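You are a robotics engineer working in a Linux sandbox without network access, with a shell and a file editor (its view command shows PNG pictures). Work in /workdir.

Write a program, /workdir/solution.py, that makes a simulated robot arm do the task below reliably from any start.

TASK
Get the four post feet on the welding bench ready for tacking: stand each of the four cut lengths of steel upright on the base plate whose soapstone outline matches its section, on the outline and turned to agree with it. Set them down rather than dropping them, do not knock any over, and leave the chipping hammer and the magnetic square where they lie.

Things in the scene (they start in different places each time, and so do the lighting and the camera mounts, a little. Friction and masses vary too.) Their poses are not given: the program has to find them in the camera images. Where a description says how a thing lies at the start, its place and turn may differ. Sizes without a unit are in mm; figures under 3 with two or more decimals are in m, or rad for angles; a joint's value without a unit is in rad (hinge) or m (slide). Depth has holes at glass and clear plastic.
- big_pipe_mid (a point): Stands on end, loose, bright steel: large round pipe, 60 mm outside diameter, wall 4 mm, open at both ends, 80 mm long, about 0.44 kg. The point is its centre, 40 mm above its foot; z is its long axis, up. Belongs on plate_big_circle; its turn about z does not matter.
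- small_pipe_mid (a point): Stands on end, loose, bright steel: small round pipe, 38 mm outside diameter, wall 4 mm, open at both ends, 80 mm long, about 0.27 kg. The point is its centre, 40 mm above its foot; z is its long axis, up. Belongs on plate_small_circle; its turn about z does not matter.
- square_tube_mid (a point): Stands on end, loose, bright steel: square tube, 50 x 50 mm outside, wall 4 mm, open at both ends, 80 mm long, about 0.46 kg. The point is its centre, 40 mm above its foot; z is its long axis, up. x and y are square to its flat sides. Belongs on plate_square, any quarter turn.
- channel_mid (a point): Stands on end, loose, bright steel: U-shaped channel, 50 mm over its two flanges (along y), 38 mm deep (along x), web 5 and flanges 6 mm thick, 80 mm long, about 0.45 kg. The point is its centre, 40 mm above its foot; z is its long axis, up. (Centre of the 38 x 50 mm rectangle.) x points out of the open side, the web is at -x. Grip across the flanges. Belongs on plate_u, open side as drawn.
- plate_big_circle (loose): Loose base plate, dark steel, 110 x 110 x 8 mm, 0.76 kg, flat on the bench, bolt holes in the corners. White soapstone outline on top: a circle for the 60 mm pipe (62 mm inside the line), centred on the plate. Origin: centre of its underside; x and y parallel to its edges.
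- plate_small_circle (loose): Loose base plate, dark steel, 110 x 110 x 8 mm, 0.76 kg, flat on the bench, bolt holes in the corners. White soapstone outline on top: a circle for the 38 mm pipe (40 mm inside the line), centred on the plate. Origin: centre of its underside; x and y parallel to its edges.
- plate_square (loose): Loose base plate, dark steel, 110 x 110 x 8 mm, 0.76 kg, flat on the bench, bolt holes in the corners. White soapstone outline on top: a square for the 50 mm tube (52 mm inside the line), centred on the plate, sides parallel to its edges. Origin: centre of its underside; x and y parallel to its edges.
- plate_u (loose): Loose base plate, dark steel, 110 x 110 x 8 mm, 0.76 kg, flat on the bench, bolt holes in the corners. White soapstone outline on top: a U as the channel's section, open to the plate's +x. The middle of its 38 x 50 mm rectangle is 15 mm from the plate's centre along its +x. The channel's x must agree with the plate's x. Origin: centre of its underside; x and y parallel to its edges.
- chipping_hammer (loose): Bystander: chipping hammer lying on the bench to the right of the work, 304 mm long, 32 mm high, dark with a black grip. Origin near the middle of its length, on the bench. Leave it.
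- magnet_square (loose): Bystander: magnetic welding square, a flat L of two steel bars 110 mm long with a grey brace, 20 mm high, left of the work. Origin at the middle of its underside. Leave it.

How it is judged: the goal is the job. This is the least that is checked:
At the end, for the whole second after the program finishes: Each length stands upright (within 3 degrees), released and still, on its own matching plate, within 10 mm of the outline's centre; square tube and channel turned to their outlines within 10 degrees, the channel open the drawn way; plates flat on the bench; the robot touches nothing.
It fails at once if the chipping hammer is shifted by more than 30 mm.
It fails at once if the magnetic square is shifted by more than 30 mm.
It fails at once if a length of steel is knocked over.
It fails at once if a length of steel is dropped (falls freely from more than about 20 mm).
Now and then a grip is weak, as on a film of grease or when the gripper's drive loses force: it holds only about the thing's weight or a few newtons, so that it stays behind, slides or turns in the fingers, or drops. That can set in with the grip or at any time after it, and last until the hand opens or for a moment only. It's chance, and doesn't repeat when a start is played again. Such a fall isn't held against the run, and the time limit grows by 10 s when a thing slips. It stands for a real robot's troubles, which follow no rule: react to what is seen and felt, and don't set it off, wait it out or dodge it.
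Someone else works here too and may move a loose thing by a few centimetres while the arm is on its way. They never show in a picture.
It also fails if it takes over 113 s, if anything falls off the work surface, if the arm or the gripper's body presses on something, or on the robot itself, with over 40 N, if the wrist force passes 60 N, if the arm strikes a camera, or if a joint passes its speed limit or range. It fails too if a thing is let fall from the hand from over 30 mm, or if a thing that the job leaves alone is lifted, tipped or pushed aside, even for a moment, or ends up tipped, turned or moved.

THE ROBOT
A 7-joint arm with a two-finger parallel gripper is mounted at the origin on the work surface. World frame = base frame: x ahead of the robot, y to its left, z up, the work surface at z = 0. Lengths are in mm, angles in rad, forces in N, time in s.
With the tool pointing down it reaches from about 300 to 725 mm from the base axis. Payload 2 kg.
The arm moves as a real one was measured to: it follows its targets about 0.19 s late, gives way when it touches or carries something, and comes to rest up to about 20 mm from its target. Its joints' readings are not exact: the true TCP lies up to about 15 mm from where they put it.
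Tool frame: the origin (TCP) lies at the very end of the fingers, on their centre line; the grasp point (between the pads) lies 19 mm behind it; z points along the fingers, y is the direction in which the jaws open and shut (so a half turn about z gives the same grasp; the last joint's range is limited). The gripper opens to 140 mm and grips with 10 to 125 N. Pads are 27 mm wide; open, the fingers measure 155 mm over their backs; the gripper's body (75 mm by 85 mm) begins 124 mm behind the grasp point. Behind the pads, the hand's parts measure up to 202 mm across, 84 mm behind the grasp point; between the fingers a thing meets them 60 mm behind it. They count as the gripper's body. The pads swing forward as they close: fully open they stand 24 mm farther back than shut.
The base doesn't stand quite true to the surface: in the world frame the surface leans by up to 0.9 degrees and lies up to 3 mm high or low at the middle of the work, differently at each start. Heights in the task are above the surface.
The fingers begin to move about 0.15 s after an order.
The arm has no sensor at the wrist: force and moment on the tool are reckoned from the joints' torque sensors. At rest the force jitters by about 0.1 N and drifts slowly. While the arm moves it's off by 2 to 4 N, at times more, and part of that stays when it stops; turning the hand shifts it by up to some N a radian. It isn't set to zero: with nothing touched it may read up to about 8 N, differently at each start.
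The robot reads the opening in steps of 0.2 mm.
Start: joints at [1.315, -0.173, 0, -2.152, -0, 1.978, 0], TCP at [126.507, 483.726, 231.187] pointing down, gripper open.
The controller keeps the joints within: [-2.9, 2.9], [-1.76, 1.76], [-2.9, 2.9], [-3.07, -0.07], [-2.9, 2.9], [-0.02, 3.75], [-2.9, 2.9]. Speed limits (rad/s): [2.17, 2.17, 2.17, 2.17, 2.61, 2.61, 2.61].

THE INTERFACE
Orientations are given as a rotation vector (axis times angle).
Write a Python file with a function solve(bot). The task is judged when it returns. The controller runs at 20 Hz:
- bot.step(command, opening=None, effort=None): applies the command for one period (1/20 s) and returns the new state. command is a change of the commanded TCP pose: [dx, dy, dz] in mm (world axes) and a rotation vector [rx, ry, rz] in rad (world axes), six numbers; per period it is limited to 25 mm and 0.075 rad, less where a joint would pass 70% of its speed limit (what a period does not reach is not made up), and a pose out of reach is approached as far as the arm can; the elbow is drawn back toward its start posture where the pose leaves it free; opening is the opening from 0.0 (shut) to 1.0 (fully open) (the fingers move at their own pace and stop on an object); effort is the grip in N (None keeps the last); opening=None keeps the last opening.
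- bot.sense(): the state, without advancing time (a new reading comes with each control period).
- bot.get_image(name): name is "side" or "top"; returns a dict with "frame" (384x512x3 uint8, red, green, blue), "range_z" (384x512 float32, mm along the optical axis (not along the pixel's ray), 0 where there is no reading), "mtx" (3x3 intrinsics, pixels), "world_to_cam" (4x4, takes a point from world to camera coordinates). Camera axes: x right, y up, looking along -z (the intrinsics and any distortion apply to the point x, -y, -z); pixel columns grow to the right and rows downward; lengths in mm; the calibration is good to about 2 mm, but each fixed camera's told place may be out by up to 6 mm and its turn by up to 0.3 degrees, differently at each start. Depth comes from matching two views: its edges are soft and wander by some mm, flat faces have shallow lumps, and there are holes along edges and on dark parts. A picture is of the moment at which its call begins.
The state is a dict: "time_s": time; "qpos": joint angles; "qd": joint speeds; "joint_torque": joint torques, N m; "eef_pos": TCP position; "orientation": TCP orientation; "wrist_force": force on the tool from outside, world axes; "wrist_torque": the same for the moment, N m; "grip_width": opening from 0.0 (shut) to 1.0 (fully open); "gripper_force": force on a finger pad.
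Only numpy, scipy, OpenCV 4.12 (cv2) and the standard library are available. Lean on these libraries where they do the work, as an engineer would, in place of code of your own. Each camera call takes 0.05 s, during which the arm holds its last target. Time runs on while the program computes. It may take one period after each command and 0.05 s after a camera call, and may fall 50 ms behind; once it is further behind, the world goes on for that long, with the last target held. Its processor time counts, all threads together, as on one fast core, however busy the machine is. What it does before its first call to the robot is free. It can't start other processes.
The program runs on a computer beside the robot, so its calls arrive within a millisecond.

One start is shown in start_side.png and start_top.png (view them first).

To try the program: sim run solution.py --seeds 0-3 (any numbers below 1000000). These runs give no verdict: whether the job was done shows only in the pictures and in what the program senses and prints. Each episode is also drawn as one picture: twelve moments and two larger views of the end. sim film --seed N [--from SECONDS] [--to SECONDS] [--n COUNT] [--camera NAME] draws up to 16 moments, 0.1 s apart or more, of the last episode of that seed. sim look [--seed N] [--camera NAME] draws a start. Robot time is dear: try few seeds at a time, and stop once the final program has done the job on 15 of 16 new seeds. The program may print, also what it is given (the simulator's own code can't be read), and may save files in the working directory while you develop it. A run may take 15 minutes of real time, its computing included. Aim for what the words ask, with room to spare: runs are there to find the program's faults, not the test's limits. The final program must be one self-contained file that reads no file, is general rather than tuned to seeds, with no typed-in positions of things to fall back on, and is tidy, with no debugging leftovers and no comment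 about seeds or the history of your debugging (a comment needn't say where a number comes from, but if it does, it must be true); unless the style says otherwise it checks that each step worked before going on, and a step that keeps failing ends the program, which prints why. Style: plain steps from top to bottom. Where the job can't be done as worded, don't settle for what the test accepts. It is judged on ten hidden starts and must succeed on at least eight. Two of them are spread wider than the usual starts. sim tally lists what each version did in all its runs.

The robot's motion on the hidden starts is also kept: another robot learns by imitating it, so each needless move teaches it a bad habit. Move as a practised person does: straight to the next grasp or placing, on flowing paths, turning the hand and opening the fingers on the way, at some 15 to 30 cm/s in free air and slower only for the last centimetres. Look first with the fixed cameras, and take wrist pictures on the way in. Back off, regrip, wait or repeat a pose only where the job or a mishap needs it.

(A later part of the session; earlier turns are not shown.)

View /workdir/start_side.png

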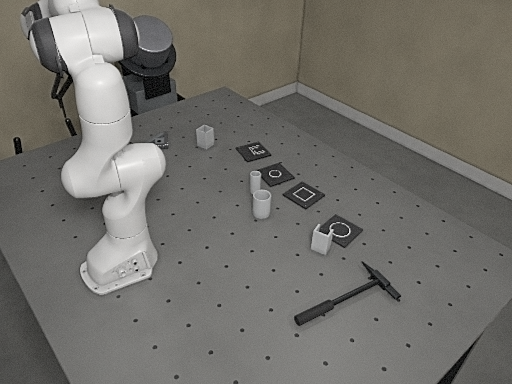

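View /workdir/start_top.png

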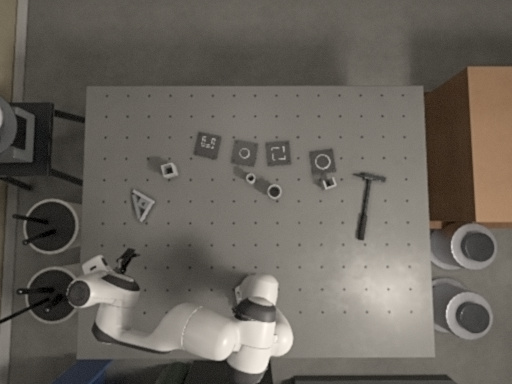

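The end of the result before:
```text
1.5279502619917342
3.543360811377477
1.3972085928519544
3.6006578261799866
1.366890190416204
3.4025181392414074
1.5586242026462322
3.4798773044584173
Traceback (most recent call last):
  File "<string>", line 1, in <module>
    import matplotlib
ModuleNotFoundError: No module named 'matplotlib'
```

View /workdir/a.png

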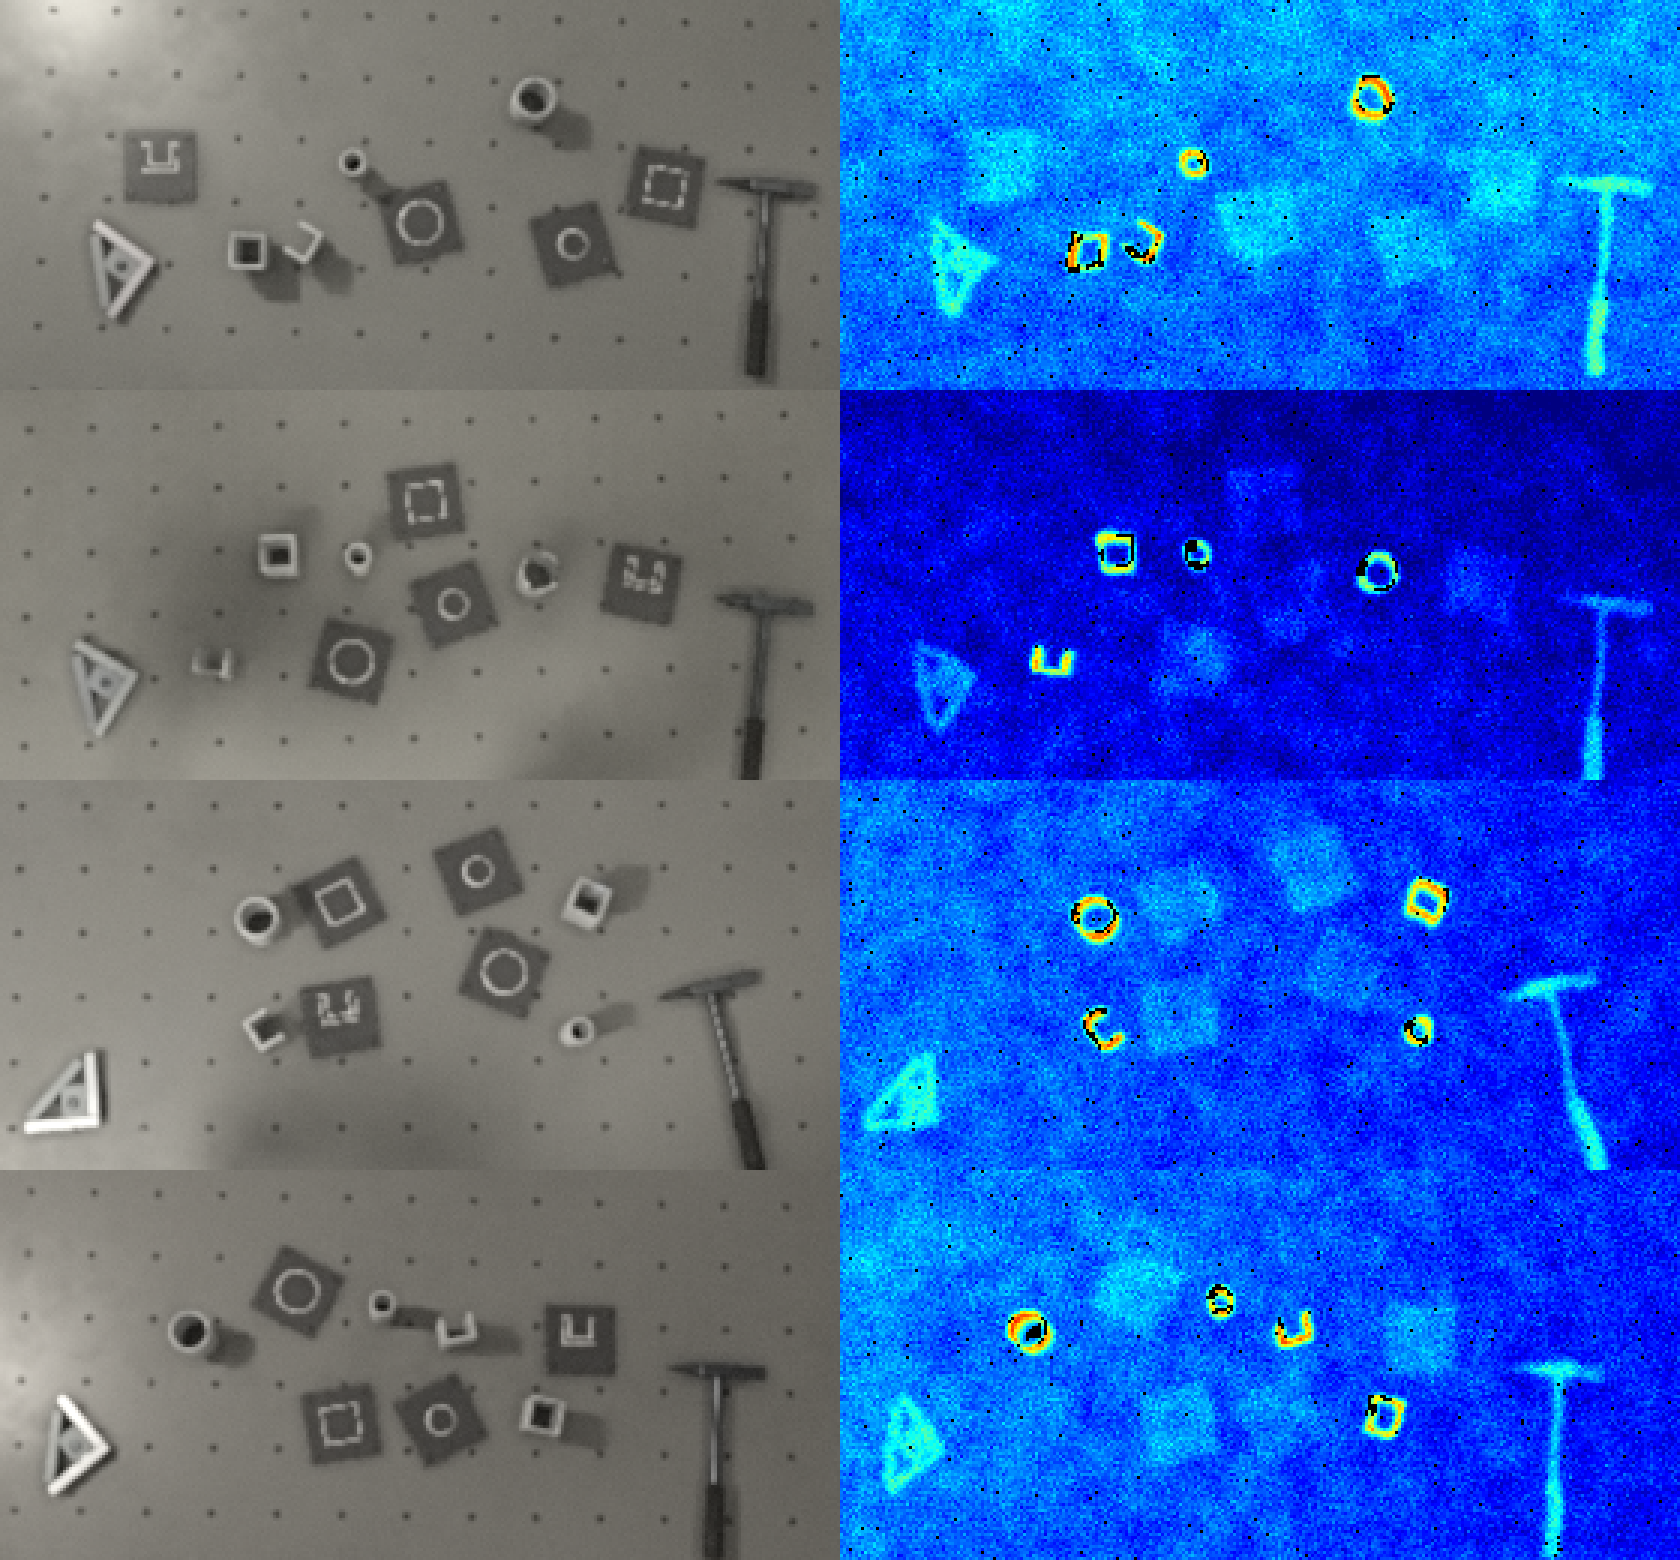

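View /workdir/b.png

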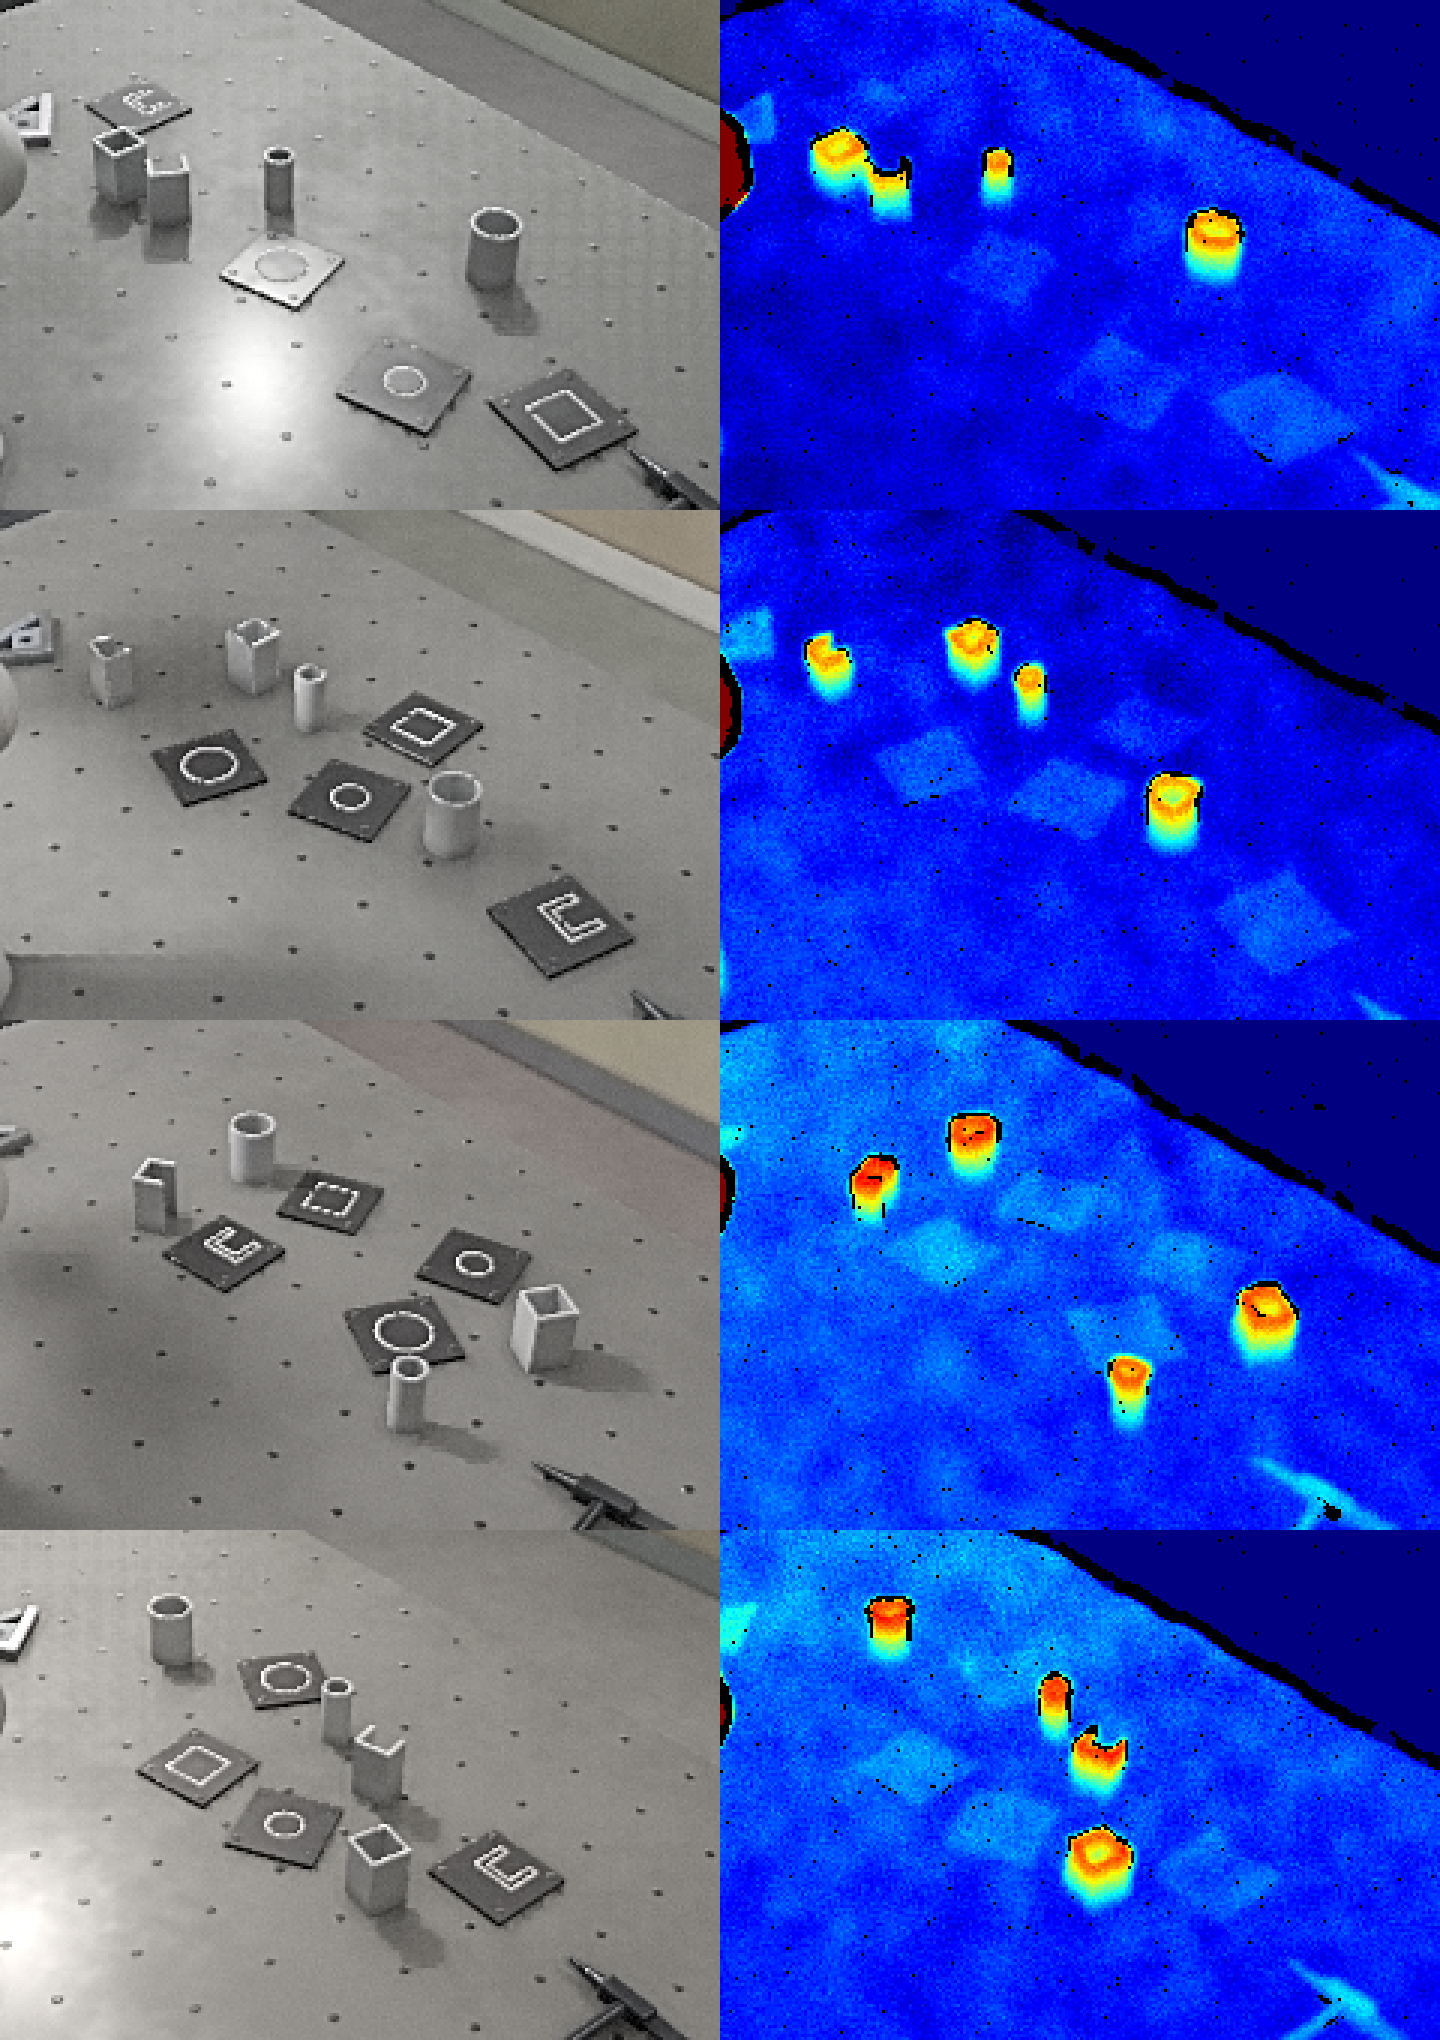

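```bash
cd /workdir; cat > cap2.py <<'E'
import numpy as np, pickle, time, os
from scipy.spatial.transform import Rotation as R
def solve(bot):
    s=bot.sense()
    log=[];shots=[]
    cp=s['eef_pos'].copy(); cr=R.from_rotvec(s['orientation'])
    def ori(y): return R.from_euler('z',y)*R.from_euler('x',np.pi)
    def shot(n=2):
        shots.append(dict(s=bot.sense(),side=[bot.get_image('side') for _ in range(n)],top=[bot.get_image('top') for _ in range(n)]))
    def go(p,yaw,T,op,hold=16):
        nonlocal cp,cr
        p0=cp.copy();r0=cr;rv=(ori(np.radians(yaw))*r0.inv()).as_rotvec();n=int(T*20)
        for i in range(1,n+hold+1):
            t=min(1,i/n);a=t**3*(10-15*t+6*t*t)
            p1=p0+(np.array(p)-p0)*a;r1=R.from_rotvec(rv*a)*r0
            s=bot.step(np.r_[p1-cp,(r1*cr.inv()).as_rotvec()],opening=op)
            cp,cr=p1,r1
            log.append((s,cp.copy(),cr.as_rotvec()))
        print(np.round(s['eef_pos']-cp,1),np.round(np.degrees((R.from_rotvec(s['orientation'])*cr.inv()).as_rotvec()),2),s['wrist_force'].round(1),s['grip_width'],s['qpos'].round(2))
        shot()
    shot(3); print(shots[0]['top'][0].keys())
    go([480,250,170],45,2,.7)
    go([500,0,140],0,1.8,.7)
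    for y in (-45,-90,-135,-45,45,90,135): go([500,0,140],y,1.7,.7,10)
    go([500,0,140],45,1.5,1)
    go([500,0,140],-45,1.5,1)
    go([500,0,140],-45,.5,.4)
    go([500,0,140],-45,.5,0)
    go([500,-250,140],-30,1.6,.7)
    go([650,-100,140],0,1.6,.7)
    go([400,300,140],0,2.6,.7)
    pickle.dump((log,shots),open('/workdir/data/g%d.pkl'%os.getpid(),'wb'))
E
sim run cap2.py --seeds 4-5; ls data pics
```

```text
seed 4: stopped at 39.70 s: the program stopped with an error, or used up its computing time (39.7 s)
  peaks (forces smoothed over 0.04 s; joint_speed as a share of its limit): {'wrist_N': 1.26, 'joint_speed': 0.57}
  printed:
    Traceback (most recent call last):
      File "/workdir/cap2.py", line 32, in solve
        pickle.dump((log,shots),open('/workdir/data/g%d.pkl'%os.getpid(),'wb'))
        ~~~~~~~~~~~^^^^^^^^^^^^^^^^^^^^^^^^^^^^^^^^^^^^^^^^^^^^^^^^^^^^^^^^^^^^
    OSError: [Errno 27] File too large
    dict_keys(['frame', 'range_z', 'mtx', 'world_to_cam'])
    [-5.2 -5.5 -1.5] [-0.86  0.08 -0.39] [-6.8  1.9 -0.6] 0.7005999999999999 [ 0.75 -0.01 -0.27 -2.13 -0.02  2.11 -0.29]
    [-2.2  1.1 -1.4] [0.09 1.01 0.44] [-4.3  4.3 -1.7] 0.7005999999999999 [ 0.25 -0.08 -0.25 -2.29 -0.02  2.19  0.01]
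    [-2.6 -1.6 -1.1] [-0.55  0.99  0.75] [-1.2  5.4 -3.1] 0.7005999999999999 [ 0.1  -0.08 -0.1  -2.29 -0.02  2.19  0.79]
    [-2.8 -2.8 -1.1] [-0.84  1.01  0.84] [-0.4  3.7 -1.2] 0.7005999999999999 [ 0.04 -0.08 -0.03 -2.29 -0.02  2.19  1.57]
    [-2.9 -2.5 -1.2] [-0.76  1.02  0.84] [ 1.3  2.7 -1.4] 0.7005999999999999 [ 0.   -0.08 -0.   -2.29 -0.02  2.19  2.35]
    [-3.  -1.8 -1.3] [-0.73  0.99 -4.61] [-1.6  3.1 -1.5] 0.7005999999999999 [ 0.02 -0.08 -0.02 -2.29 -0.02  2.19  0.88]
    [-2.6 -2.2 -1.2] [-0.63  0.92 -8.46] [-4.8  2.1 -1.1] 0.7005999999999999 [ 0.05 -0.08 -0.05 -2.29 -0.02  2.19 -0.63]
    [-2.6 -2.2 -1.2] [-0.63  0.92 -8.39] [-4.8  0.6 -1.1] 0.7005999999999999 [ 0.05 -0.08 -0.05 -2.29 -0.02  2.19 -1.41]
    [-2.6 -2.2 -1.2] [-0.63  0.92 -8.39] [-2.3 -0.2 -0.4] 0.7005999999999999 [ 0.05 -0.08 -0.05 -2.29 -0.02  2.19 -2.2 ]
    [-2.7 -1.9 -1.2] [-0.43  0.98  2.29] [-5.5  1.5 -1.5] 0.999242857142857 [-0.   -0.08  0.   -2.29 -0.01  2.19 -0.82]
    [-2.6 -1.5 -1.2] [-0.48  1.02 11.51] [-3.9  5.5 -0.6] 0.999242857142857 [-0.04 -0.08  0.04 -2.29 -0.01  2.19  0.59]
    [-2.6 -1.5 -1.2] [-0.48  1.02 11.47] [-4.   5.4 -0.8] 0.4003428571428571 [-0.04 -0.08  0.04 -2.29 -0.01  2.19  0.59]
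    [-2.6 -2.5 -1.2] [-0.46  1.02 11.35] [-3.9  5.7 -1.4] 0.0 [-0.04 -0.08  0.04 -2.29 -0.01  2.19  0.59]
    [-2.8  0.3 -2.5] [-0.92 -0.11 10.25] [-4.9  4.5 -2.5] 0.7005999999999999 [-0.31  0.07 -0.15 -2.12 -0.    2.2  -0.11]
    [-0.1  4.4 -2.4] [ 0.55 -1.06  9.81] [-5.5  2.5 -1.5] 0.7005999999999999 [-0.2   0.36  0.05 -1.72 -0.01  2.09 -0.32]
    [-0.  -2.4 -2.1] [-0.71  0.83 11.33] [-4.5  2.7 -1.8] 0.7005999999999999 [ 0.4  -0.07  0.23 -2.28  0.02  2.19  0.43]
seed 5: stopped at 39.70 s: the program stopped with an error, or used up its computing time (39.7 s)
  peaks (forces smoothed over 0.04 s; joint_speed as a share of its limit): {'wrist_N': 1.25, 'joint_speed': 0.57}
  printed:
    Traceback (most recent call last):
      File "/workdir/cap2.py", line 32, in solve
        pickle.dump((log,shots),open('/workdir/data/g%d.pkl'%os.getpid(),'wb'))
        ~~~~~~~~~~~^^^^^^^^^^^^^^^^^^^^^^^^^^^^^^^^^^^^^^^^^^^^^^^^^^^^^^^^^^^^
    OSError: [Errno 27] File too large
    dict_keys(['frame', 'range_z', 'mtx', 'world_to_cam'])
    [-5.2 -5.5 -1.5] [-0.85  0.08 -0.39] [ 1.7 -4.8 -0.7] 0.7005999999999999 [ 0.75 -0.01 -0.27 -2.13 -0.02  2.11 -0.29]
    [-2.1  1.2 -1.4] [0.09 1.01 0.44] [ 4.4 -5.5 -0.4] 0.7005999999999999 [ 0.25 -0.08 -0.25 -2.29 -0.02  2.19  0.01]
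    [-2.6 -1.6 -1.1] [-0.55  0.99  0.75] [ 3.3 -7.4 -1.9] 0.7005999999999999 [ 0.1  -0.08 -0.1  -2.29 -0.02  2.19  0.79]
    [-2.8 -2.8 -1.2] [-0.84  1.01  0.84] [ 4.5 -8.5 -1.5] 0.7005999999999999 [ 0.04 -0.08 -0.03 -2.29 -0.02  2.19  1.57]
    [-2.9 -2.5 -1.2] [-0.76  1.02  0.84] [ 0.9 -9.4 -0.9] 0.7005999999999999 [ 0.   -0.08 -0.   -2.29 -0.02  2.19  2.35]
    [-3.  -1.8 -1.3] [-0.73  0.99 -4.61] [ 2.5 -7.5  0.2] 0.7005999999999999 [ 0.02 -0.08 -0.02 -2.29 -0.02  2.19  0.88]
    [-2.6 -2.2 -1.2] [-0.63  0.92 -8.46] [ 2.1 -4.3 -1.7] 0.7005999999999999 [ 0.05 -0.08 -0.05 -2.29 -0.02  2.19 -0.63]
    [-2.6 -2.2 -1.2] [-0.63  0.92 -8.39] [ 1.9 -5.3  0.6] 0.7005999999999999 [ 0.05 -0.08 -0.05 -2.29 -0.02  2.19 -1.41]
    [-2.6 -2.2 -1.2] [-0.63  0.92 -8.39] [ 0.5 -5.7 -0.8] 0.7005999999999999 [ 0.05 -0.08 -0.05 -2.29 -0.02  2.19 -2.2 ]
    [-2.6 -1.8 -1.2] [-0.43  0.98  2.29] [ 1.4 -5.4 -1.5] 0.999242857142857 [-0.   -0.08  0.   -2.29 -0.01  2.19 -0.82]
    [-2.6 -1.5 -1.2] [-0.48  1.02 11.5 ] [ 3.9 -6.1 -0.9] 0.999242857142857 [-0.04 -0.08  0.04 -2.29 -0.01  2.19  0.59]
    [-2.6 -1.5 -1.2] [-0.48  1.02 11.47] [ 4.  -6.2 -1. ] 0.4003428571428571 [-0.04 -0.08  0.04 -2.29 -0.01  2.19  0.59]
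    [-2.6 -2.5 -1.2] [-0.46  1.02 11.34] [ 3.9 -6.1 -0.8] 0.0 [-0.04 -0.08  0.04 -2.29 -0.01  2.19  0.59]
    [-2.8  0.3 -2.5] [-0.92 -0.11 10.25] [ 3.9 -7.1 -0.7] 0.7005999999999999 [-0.31  0.07 -0.15 -2.12 -0.    2.2  -0.11]
    [-0.1  4.4 -2.4] [ 0.56 -1.06  9.8 ] [ 3.  -5.5 -1.1] 0.7005999999999999 [-0.2   0.36  0.05 -1.72 -0.01  2.09 -0.32]
    [ 0.  -2.4 -2.1] [-0.71  0.83 11.33] [ 3.2 -6.1 -1.7] 0.7005999999999999 [ 0.4  -0.07  0.23 -2.28  0.02  2.19  0.43]
seed 4 drawn, picture: /workdir/pics/film_6_4.png
seed 5 drawn, picture: /workdir/pics/film_6_5.png
2 run
data:
c0_865.pkl
c1_864.pkl
c2_860.pkl
c3_866.pkl
g2309.pkl
g2310.pkl

pics:
film_6_4.png
film_6_5.png
```

```bash
cd /workdir; ls -l data; cat > salv.py <<'E'
import pickle,glob,numpy as np
for f in glob.glob('data/g*.pkl'):
    u=pickle._Unpickler(open(f,'rb'))
    try: u.load()
    except Exception as e: print(repr(e))
    m=list(u.memo.values())
    shots=[x for x in m if isinstance(x,dict) and 'side' in x and 'top' in x]
    log=[x for x in m if isinstance(x,list) and len(x)>300][0]
    print(len(shots),len(log))
    pickle.dump((log,shots),open(f.replace('/g','/s'),'wb'))
E
python3 salv.py
```

```text
total 174096
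-rw-r--r-- 1 agent agent 11013879 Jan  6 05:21 c0_865.pkl
-rw-r--r-- 1 agent agent 11013879 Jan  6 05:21 c1_864.pkl
-rw-r--r-- 1 agent agent 11013879 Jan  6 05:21 c2_860.pkl
-rw-r--r-- 1 agent agent 11013879 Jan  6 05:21 c3_866.pkl
-rw-r--r-- 1 agent agent 67108864 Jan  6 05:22 g2309.pkl
-rw-r--r-- 1 agent agent 67108864 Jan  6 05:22 g2310.pkl
EOFError()
11 724
EOFError()
11 724
```

```bash
cd /workdir; rm data/g*; cat > v2.py <<'E'
import pickle,glob,cv2,numpy as np
from scipy.spatial.transform import Rotation as R
log,shots=pickle.load(open('data/s2309.pkl','rb'))
v,u=np.mgrid[:384,:512]
for cam,o in (('side','a'),('top','b')):
  tiles=[]
  for sh in shots:
    if not sh[cam] or 'world_to_cam' not in sh[cam][0]: continue
    t=sh[cam][0];z=t['range_z']; K=t['mtx'];T=np.linalg.inv(t['world_to_cam'])
    P=np.stack([(u-K[0,2])/K[0,0]*z,-(v-K[1,2])/K[1,1]*z,-z],-1)@T[:3,:3].T+T[:3,3]
    h=cv2.applyColorMap(np.clip((P[...,2]+20)*.6,0,255).astype('u1'),cv2.COLORMAP_JET);h[z==0]=0
    c=t['world_to_cam']@np.r_[sh['s']['eef_pos']+[0,0,70],1]
    x,y=int(K[0,2]+K[0,0]*c[0]/-c[2]),int(K[1,2]-K[0,0]*c[1]/-c[2])
    a=np.hstack([cv2.getRectSubPix(im,(100,120),(x,y)) for im in (t['frame'][...,::-1].copy(),h)])
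    tiles.append(cv2.resize(a,None,fx=3,fy=3,interpolation=cv2.INTER_NEAREST))
  while len(tiles)%3: tiles.append(tiles[0]*0)
  cv2.imwrite(o+'.png',np.vstack([np.hstack(tiles[i:i+3]) for i in range(0,len(tiles),3)]))
for i in range(0,110,3):
    s,cp,cr=log[i]; print(round(s['time_s'],2),cp.round(1),(s['eef_pos']-cp).round(1),s['wrist_force'].round(1),round(s['grip_width'],3))
E
python3 v2.py
```

View /workdir/a.png

View /workdir/b.png

```text
0.35 [126.3 482.7 230. ] [-0.1  0.   0. ] [-6.  -1.1 -1.4] 0.999
0.5 [129.3 480.8 229.5] [-3.   2.   0.5] [-5.9 -1.  -1.7] 0.93
0.65 [140.6 473.3 227.6] [-13.6   8.7   1.9] [-6.6 -0.4 -1.3] 0.702
0.8 [162.9 458.7 223.8] [-28.3  18.8   3. ] [-6.1  0.1 -1.7] 0.701
0.95 [196.2 436.7 218.1] [-42.6  28.9   3.7] [-5.4  1.  -1.6] 0.701
1.1 [238.5 408.9 210.9] [-52.1  37.    5.4] [-5.6  0.5 -0.8] 0.701
1.25 [286.6 377.3 202.8] [-57.2  41.4   7.3] [-4.9  0.7 -0.7] 0.701
1.4 [336.1 344.7 194.4] [-58.6  41.4   8.6] [-5.1  0.9 -0.2] 0.701
1.55 [382.6 314.1 186.5] [-57.9  36.6  10.4] [-6.2  0.2 -1.5] 0.701
1.7 [422.3 288.  179.8] [-54.4  28.6   9.7] [-4.7 -0.  -2.7] 0.701
1.85 [452.1 268.4 174.7] [-45.8  17.7   6.9] [-5.3  0.2 -1.9] 0.701
2.0 [470.6 256.2 171.6] [-32.6   6.9   4.1] [-4.3  0.4 -1.7] 0.701
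2.15 [478.7 250.9 170.2] [-19.7  -0.9   1.1] [-5.5  0.9 -1.5] 0.701
2.3 [480. 250. 170.] [-9.5 -6.3 -1.4] [-6.4  1.7 -1.6] 0.701
2.45 [480. 250. 170.] [-5.4 -7.4 -2.3] [-6.3  1.5 -0.6] 0.701
2.6 [480. 250. 170.] [-5.3 -5.9 -1.9] [-6.6  2.2 -0.7] 0.701
2.75 [480. 250. 170.] [-5.4 -5.1 -1.6] [-6.8  2.1 -0.7] 0.701
2.9 [480. 250. 170.] [-5.3 -5.3 -1.6] [-6.7  2.  -0.6] 0.701
3.05 [480. 250. 170.] [-5.2 -5.5 -1.6] [-6.8  2.  -0.7] 0.701
3.4 [480.  249.6 170. ] [-5.1 -5.2 -1.5] [-6.6  1.9 -0.6] 0.701
3.55 [480.4 244.6 169.4] [-5.5 -0.4 -0.9] [-6.7  2.2 -0.6] 0.701
3.7 [481.5 230.9 167.7] [-5.1 10.4  0.8] [-6.7  2.8 -0.8] 0.701
3.85 [483.4 207.4 164.9] [-2.8 23.6  2.8] [-6.2  3.5 -0.1] 0.701
4.0 [486.  175.4 161. ] [-1.3 35.7  2.1] [-5.5  2.8 -1.2] 0.701
4.15 [489.  138.  156.6] [-0.4 44.7  0.9] [-5.6  2.2 -0.6] 0.701
4.3 [492.1  99.2 151.9] [-0.2 47.5  1. ] [-4.6  0.9 -1.9] 0.701
4.45 [494.9  63.2 147.6] [-0.7 44.6  1.6] [-5.1  2.8 -1.5] 0.701
4.6 [497.3  33.7 144. ] [-1.3 36.9  1.4] [-5.   3.1 -1.4] 0.701
4.75 [498.9  13.4 141.6] [-1.8 26.5  0.2] [-4.6  2.6 -0.5] 0.701
4.9 [499.8   2.9 140.3] [-2.1 15.3 -0.9] [-3.5  2.9 -1.4] 0.701
5.05 [5.0e+02 1.0e-01 1.4e+02] [-2.2  5.6 -1.5] [-4.2  3.6 -1.7] 0.701
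5.2 [500.   0. 140.] [-2.1  0.8 -1.7] [-4.3  3.9 -1.9] 0.701
5.35 [500.   0. 140.] [-2.1  1.  -1.6] [-4.3  4.1 -1.9] 0.701
5.5 [500.   0. 140.] [-2.1  2.  -1.5] [-4.2  4.3 -1.6] 0.701
5.65 [500.   0. 140.] [-2.1  1.9 -1.5] [-4.2  4.2 -1.8] 0.701
5.8 [500.   0. 140.] [-2.1  1.4 -1.4] [-4.3  4.3 -1.8] 0.701
6.15 [500.   0. 140.] [-2.2  0.8 -1.3] [-4.3  4.3 -2. ] 0.701
```

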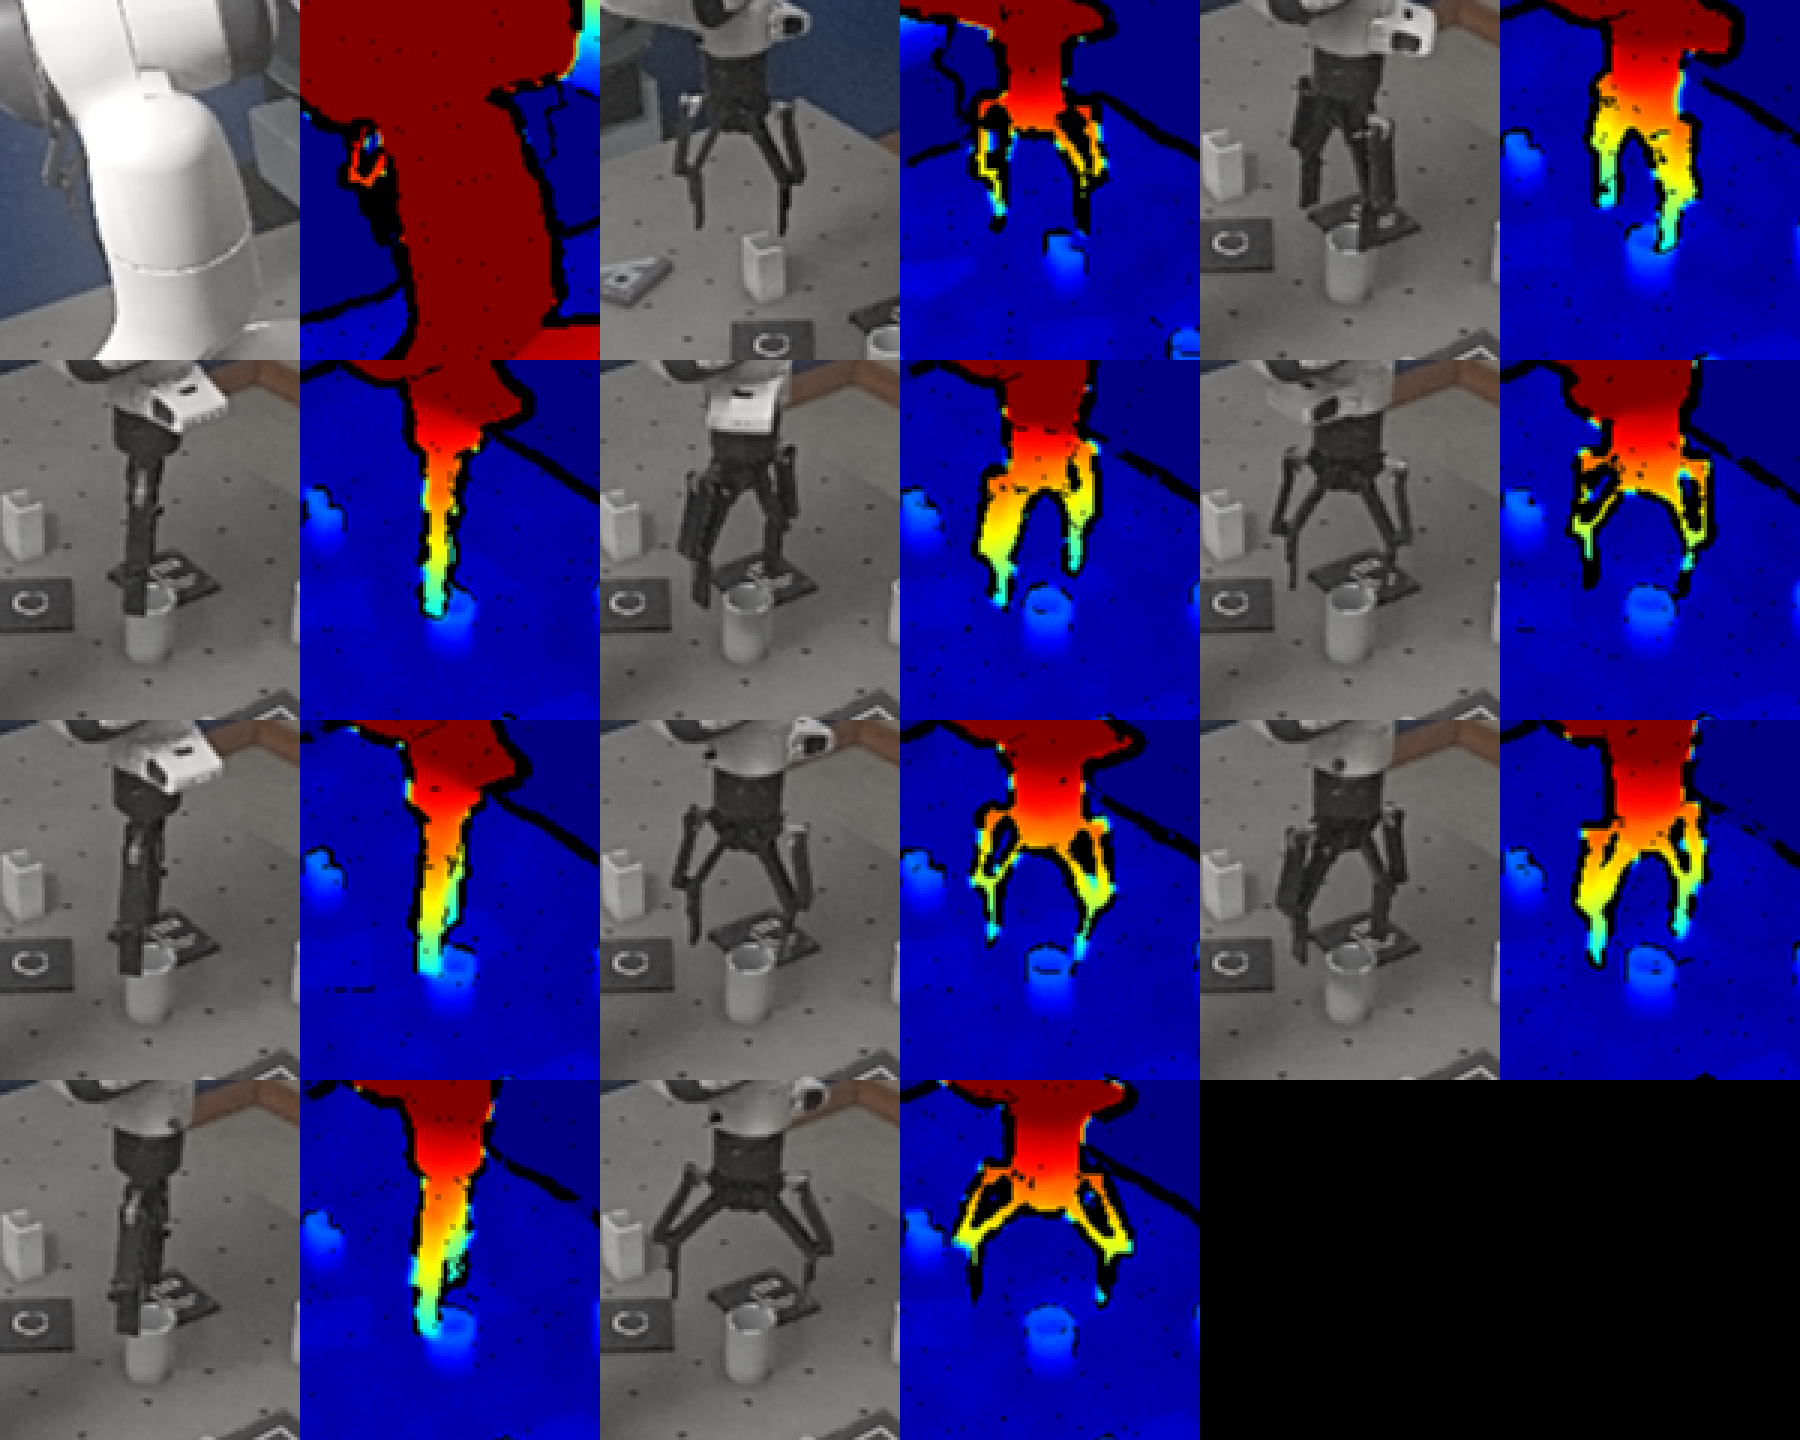

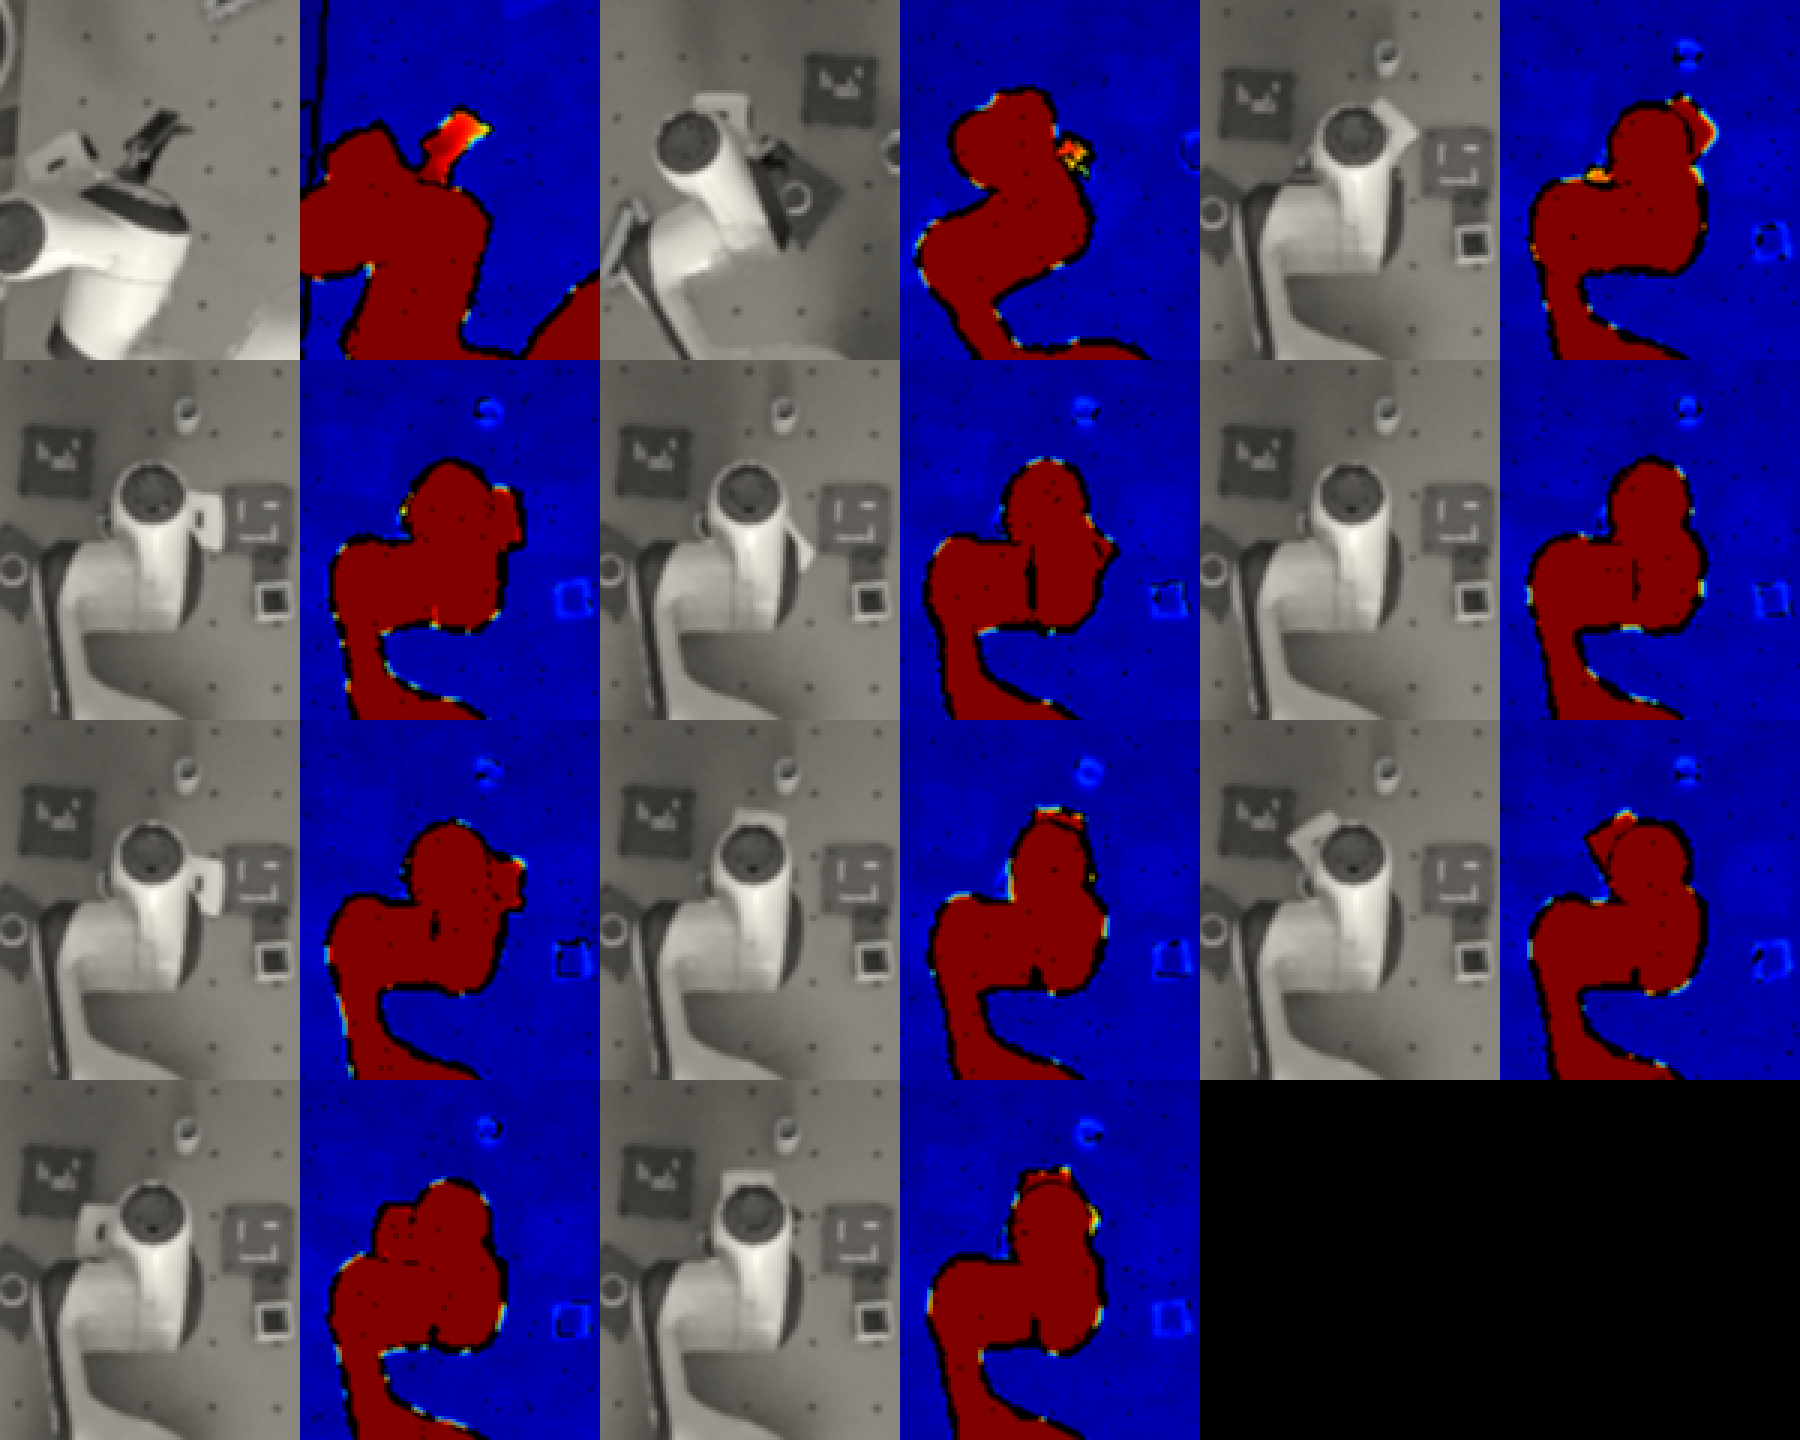

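```bash
cd /workdir; cat > v3.py <<'E'
import pickle,glob,cv2,numpy as np
from scipy.spatial.transform import Rotation as R
v,u=np.mgrid[:384,:512]
def cloud(t):
    z=t['range_z']; K=t['mtx'];T=np.linalg.inv(t['world_to_cam'])
    P=np.stack([(u-K[0,2])/K[0,0]*z,-(v-K[1,2])/K[1,1]*z,-z],-1)@T[:3,:3].T+T[:3,3]
    ok=(cv2.dilate(z,np.ones((3,3)))-cv2.erode(z,np.ones((3,3))))<35
    return P[ok&(z>0)]
cols=[(0,0,255),(0,160,0),(255,0,0),(0,160,255),(255,0,255),(160,160,0),(0,0,0),(120,120,120)]
rows=[]
for f in ('data/s2309.pkl','data/s2310.pkl'):
  log,shots=pickle.load(open(f,'rb'))
  S=2.2
  ims=[np.full((700,500,3),255,'u1') for _ in range(2)]+[np.full((350,350,3),255,'u1') for _ in range(4)]
  for im in ims[:2]:
    for k in range(-100,101,20): cv2.line(im,(int(250+k*S),0),(int(250+k*S),700),(220,220,220) if k else (150,150,150))
    for k in range(0,301,20): cv2.line(im,(0,int(680-k*S)),(500,int(680-k*S)),(220,220,220) if k%100 else (150,150,150))
  for im in ims[2:]:
    cv2.circle(im,(175,175),int(37.5*3),(180,180,180));cv2.circle(im,(175,175),2,(0,0,0))
  for sh,c in zip(shots[2:9],cols):
    r=R.from_rotvec(sh['s']['orientation'])
    for t in sh['side']:
      P0=cloud(t)-sh['s']['eef_pos']; P=r.inv().apply(P0)
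      m=(np.hypot(P[:,0],P[:,1])<110)&(P[:,2]<10)&(P[:,2]>-300)
      for p,q in zip(P[m],P0[m]):
        ims[0][int(680+p[2]*S)-1,int(250+p[1]*S)]=c
        ims[1][int(680+p[2]*S)-1,int(250+p[0]*S)]=c
        for k,(a,b) in enumerate([(150,170),(170,190),(190,210),(210,235)]):
          if a<-p[2]<b and abs(q[:2]).max()<57: cv2.circle(ims[2+k],(int(175-q[1]*3),int(175-q[0]*3)),1,c,-1)
  rows.append(np.hstack(ims[:2]+[np.vstack(ims[2:4]),np.vstack(ims[4:])]))
cv2.imwrite('a.png',np.vstack(rows))
E
python3 v3.py
```

View /workdir/a.png

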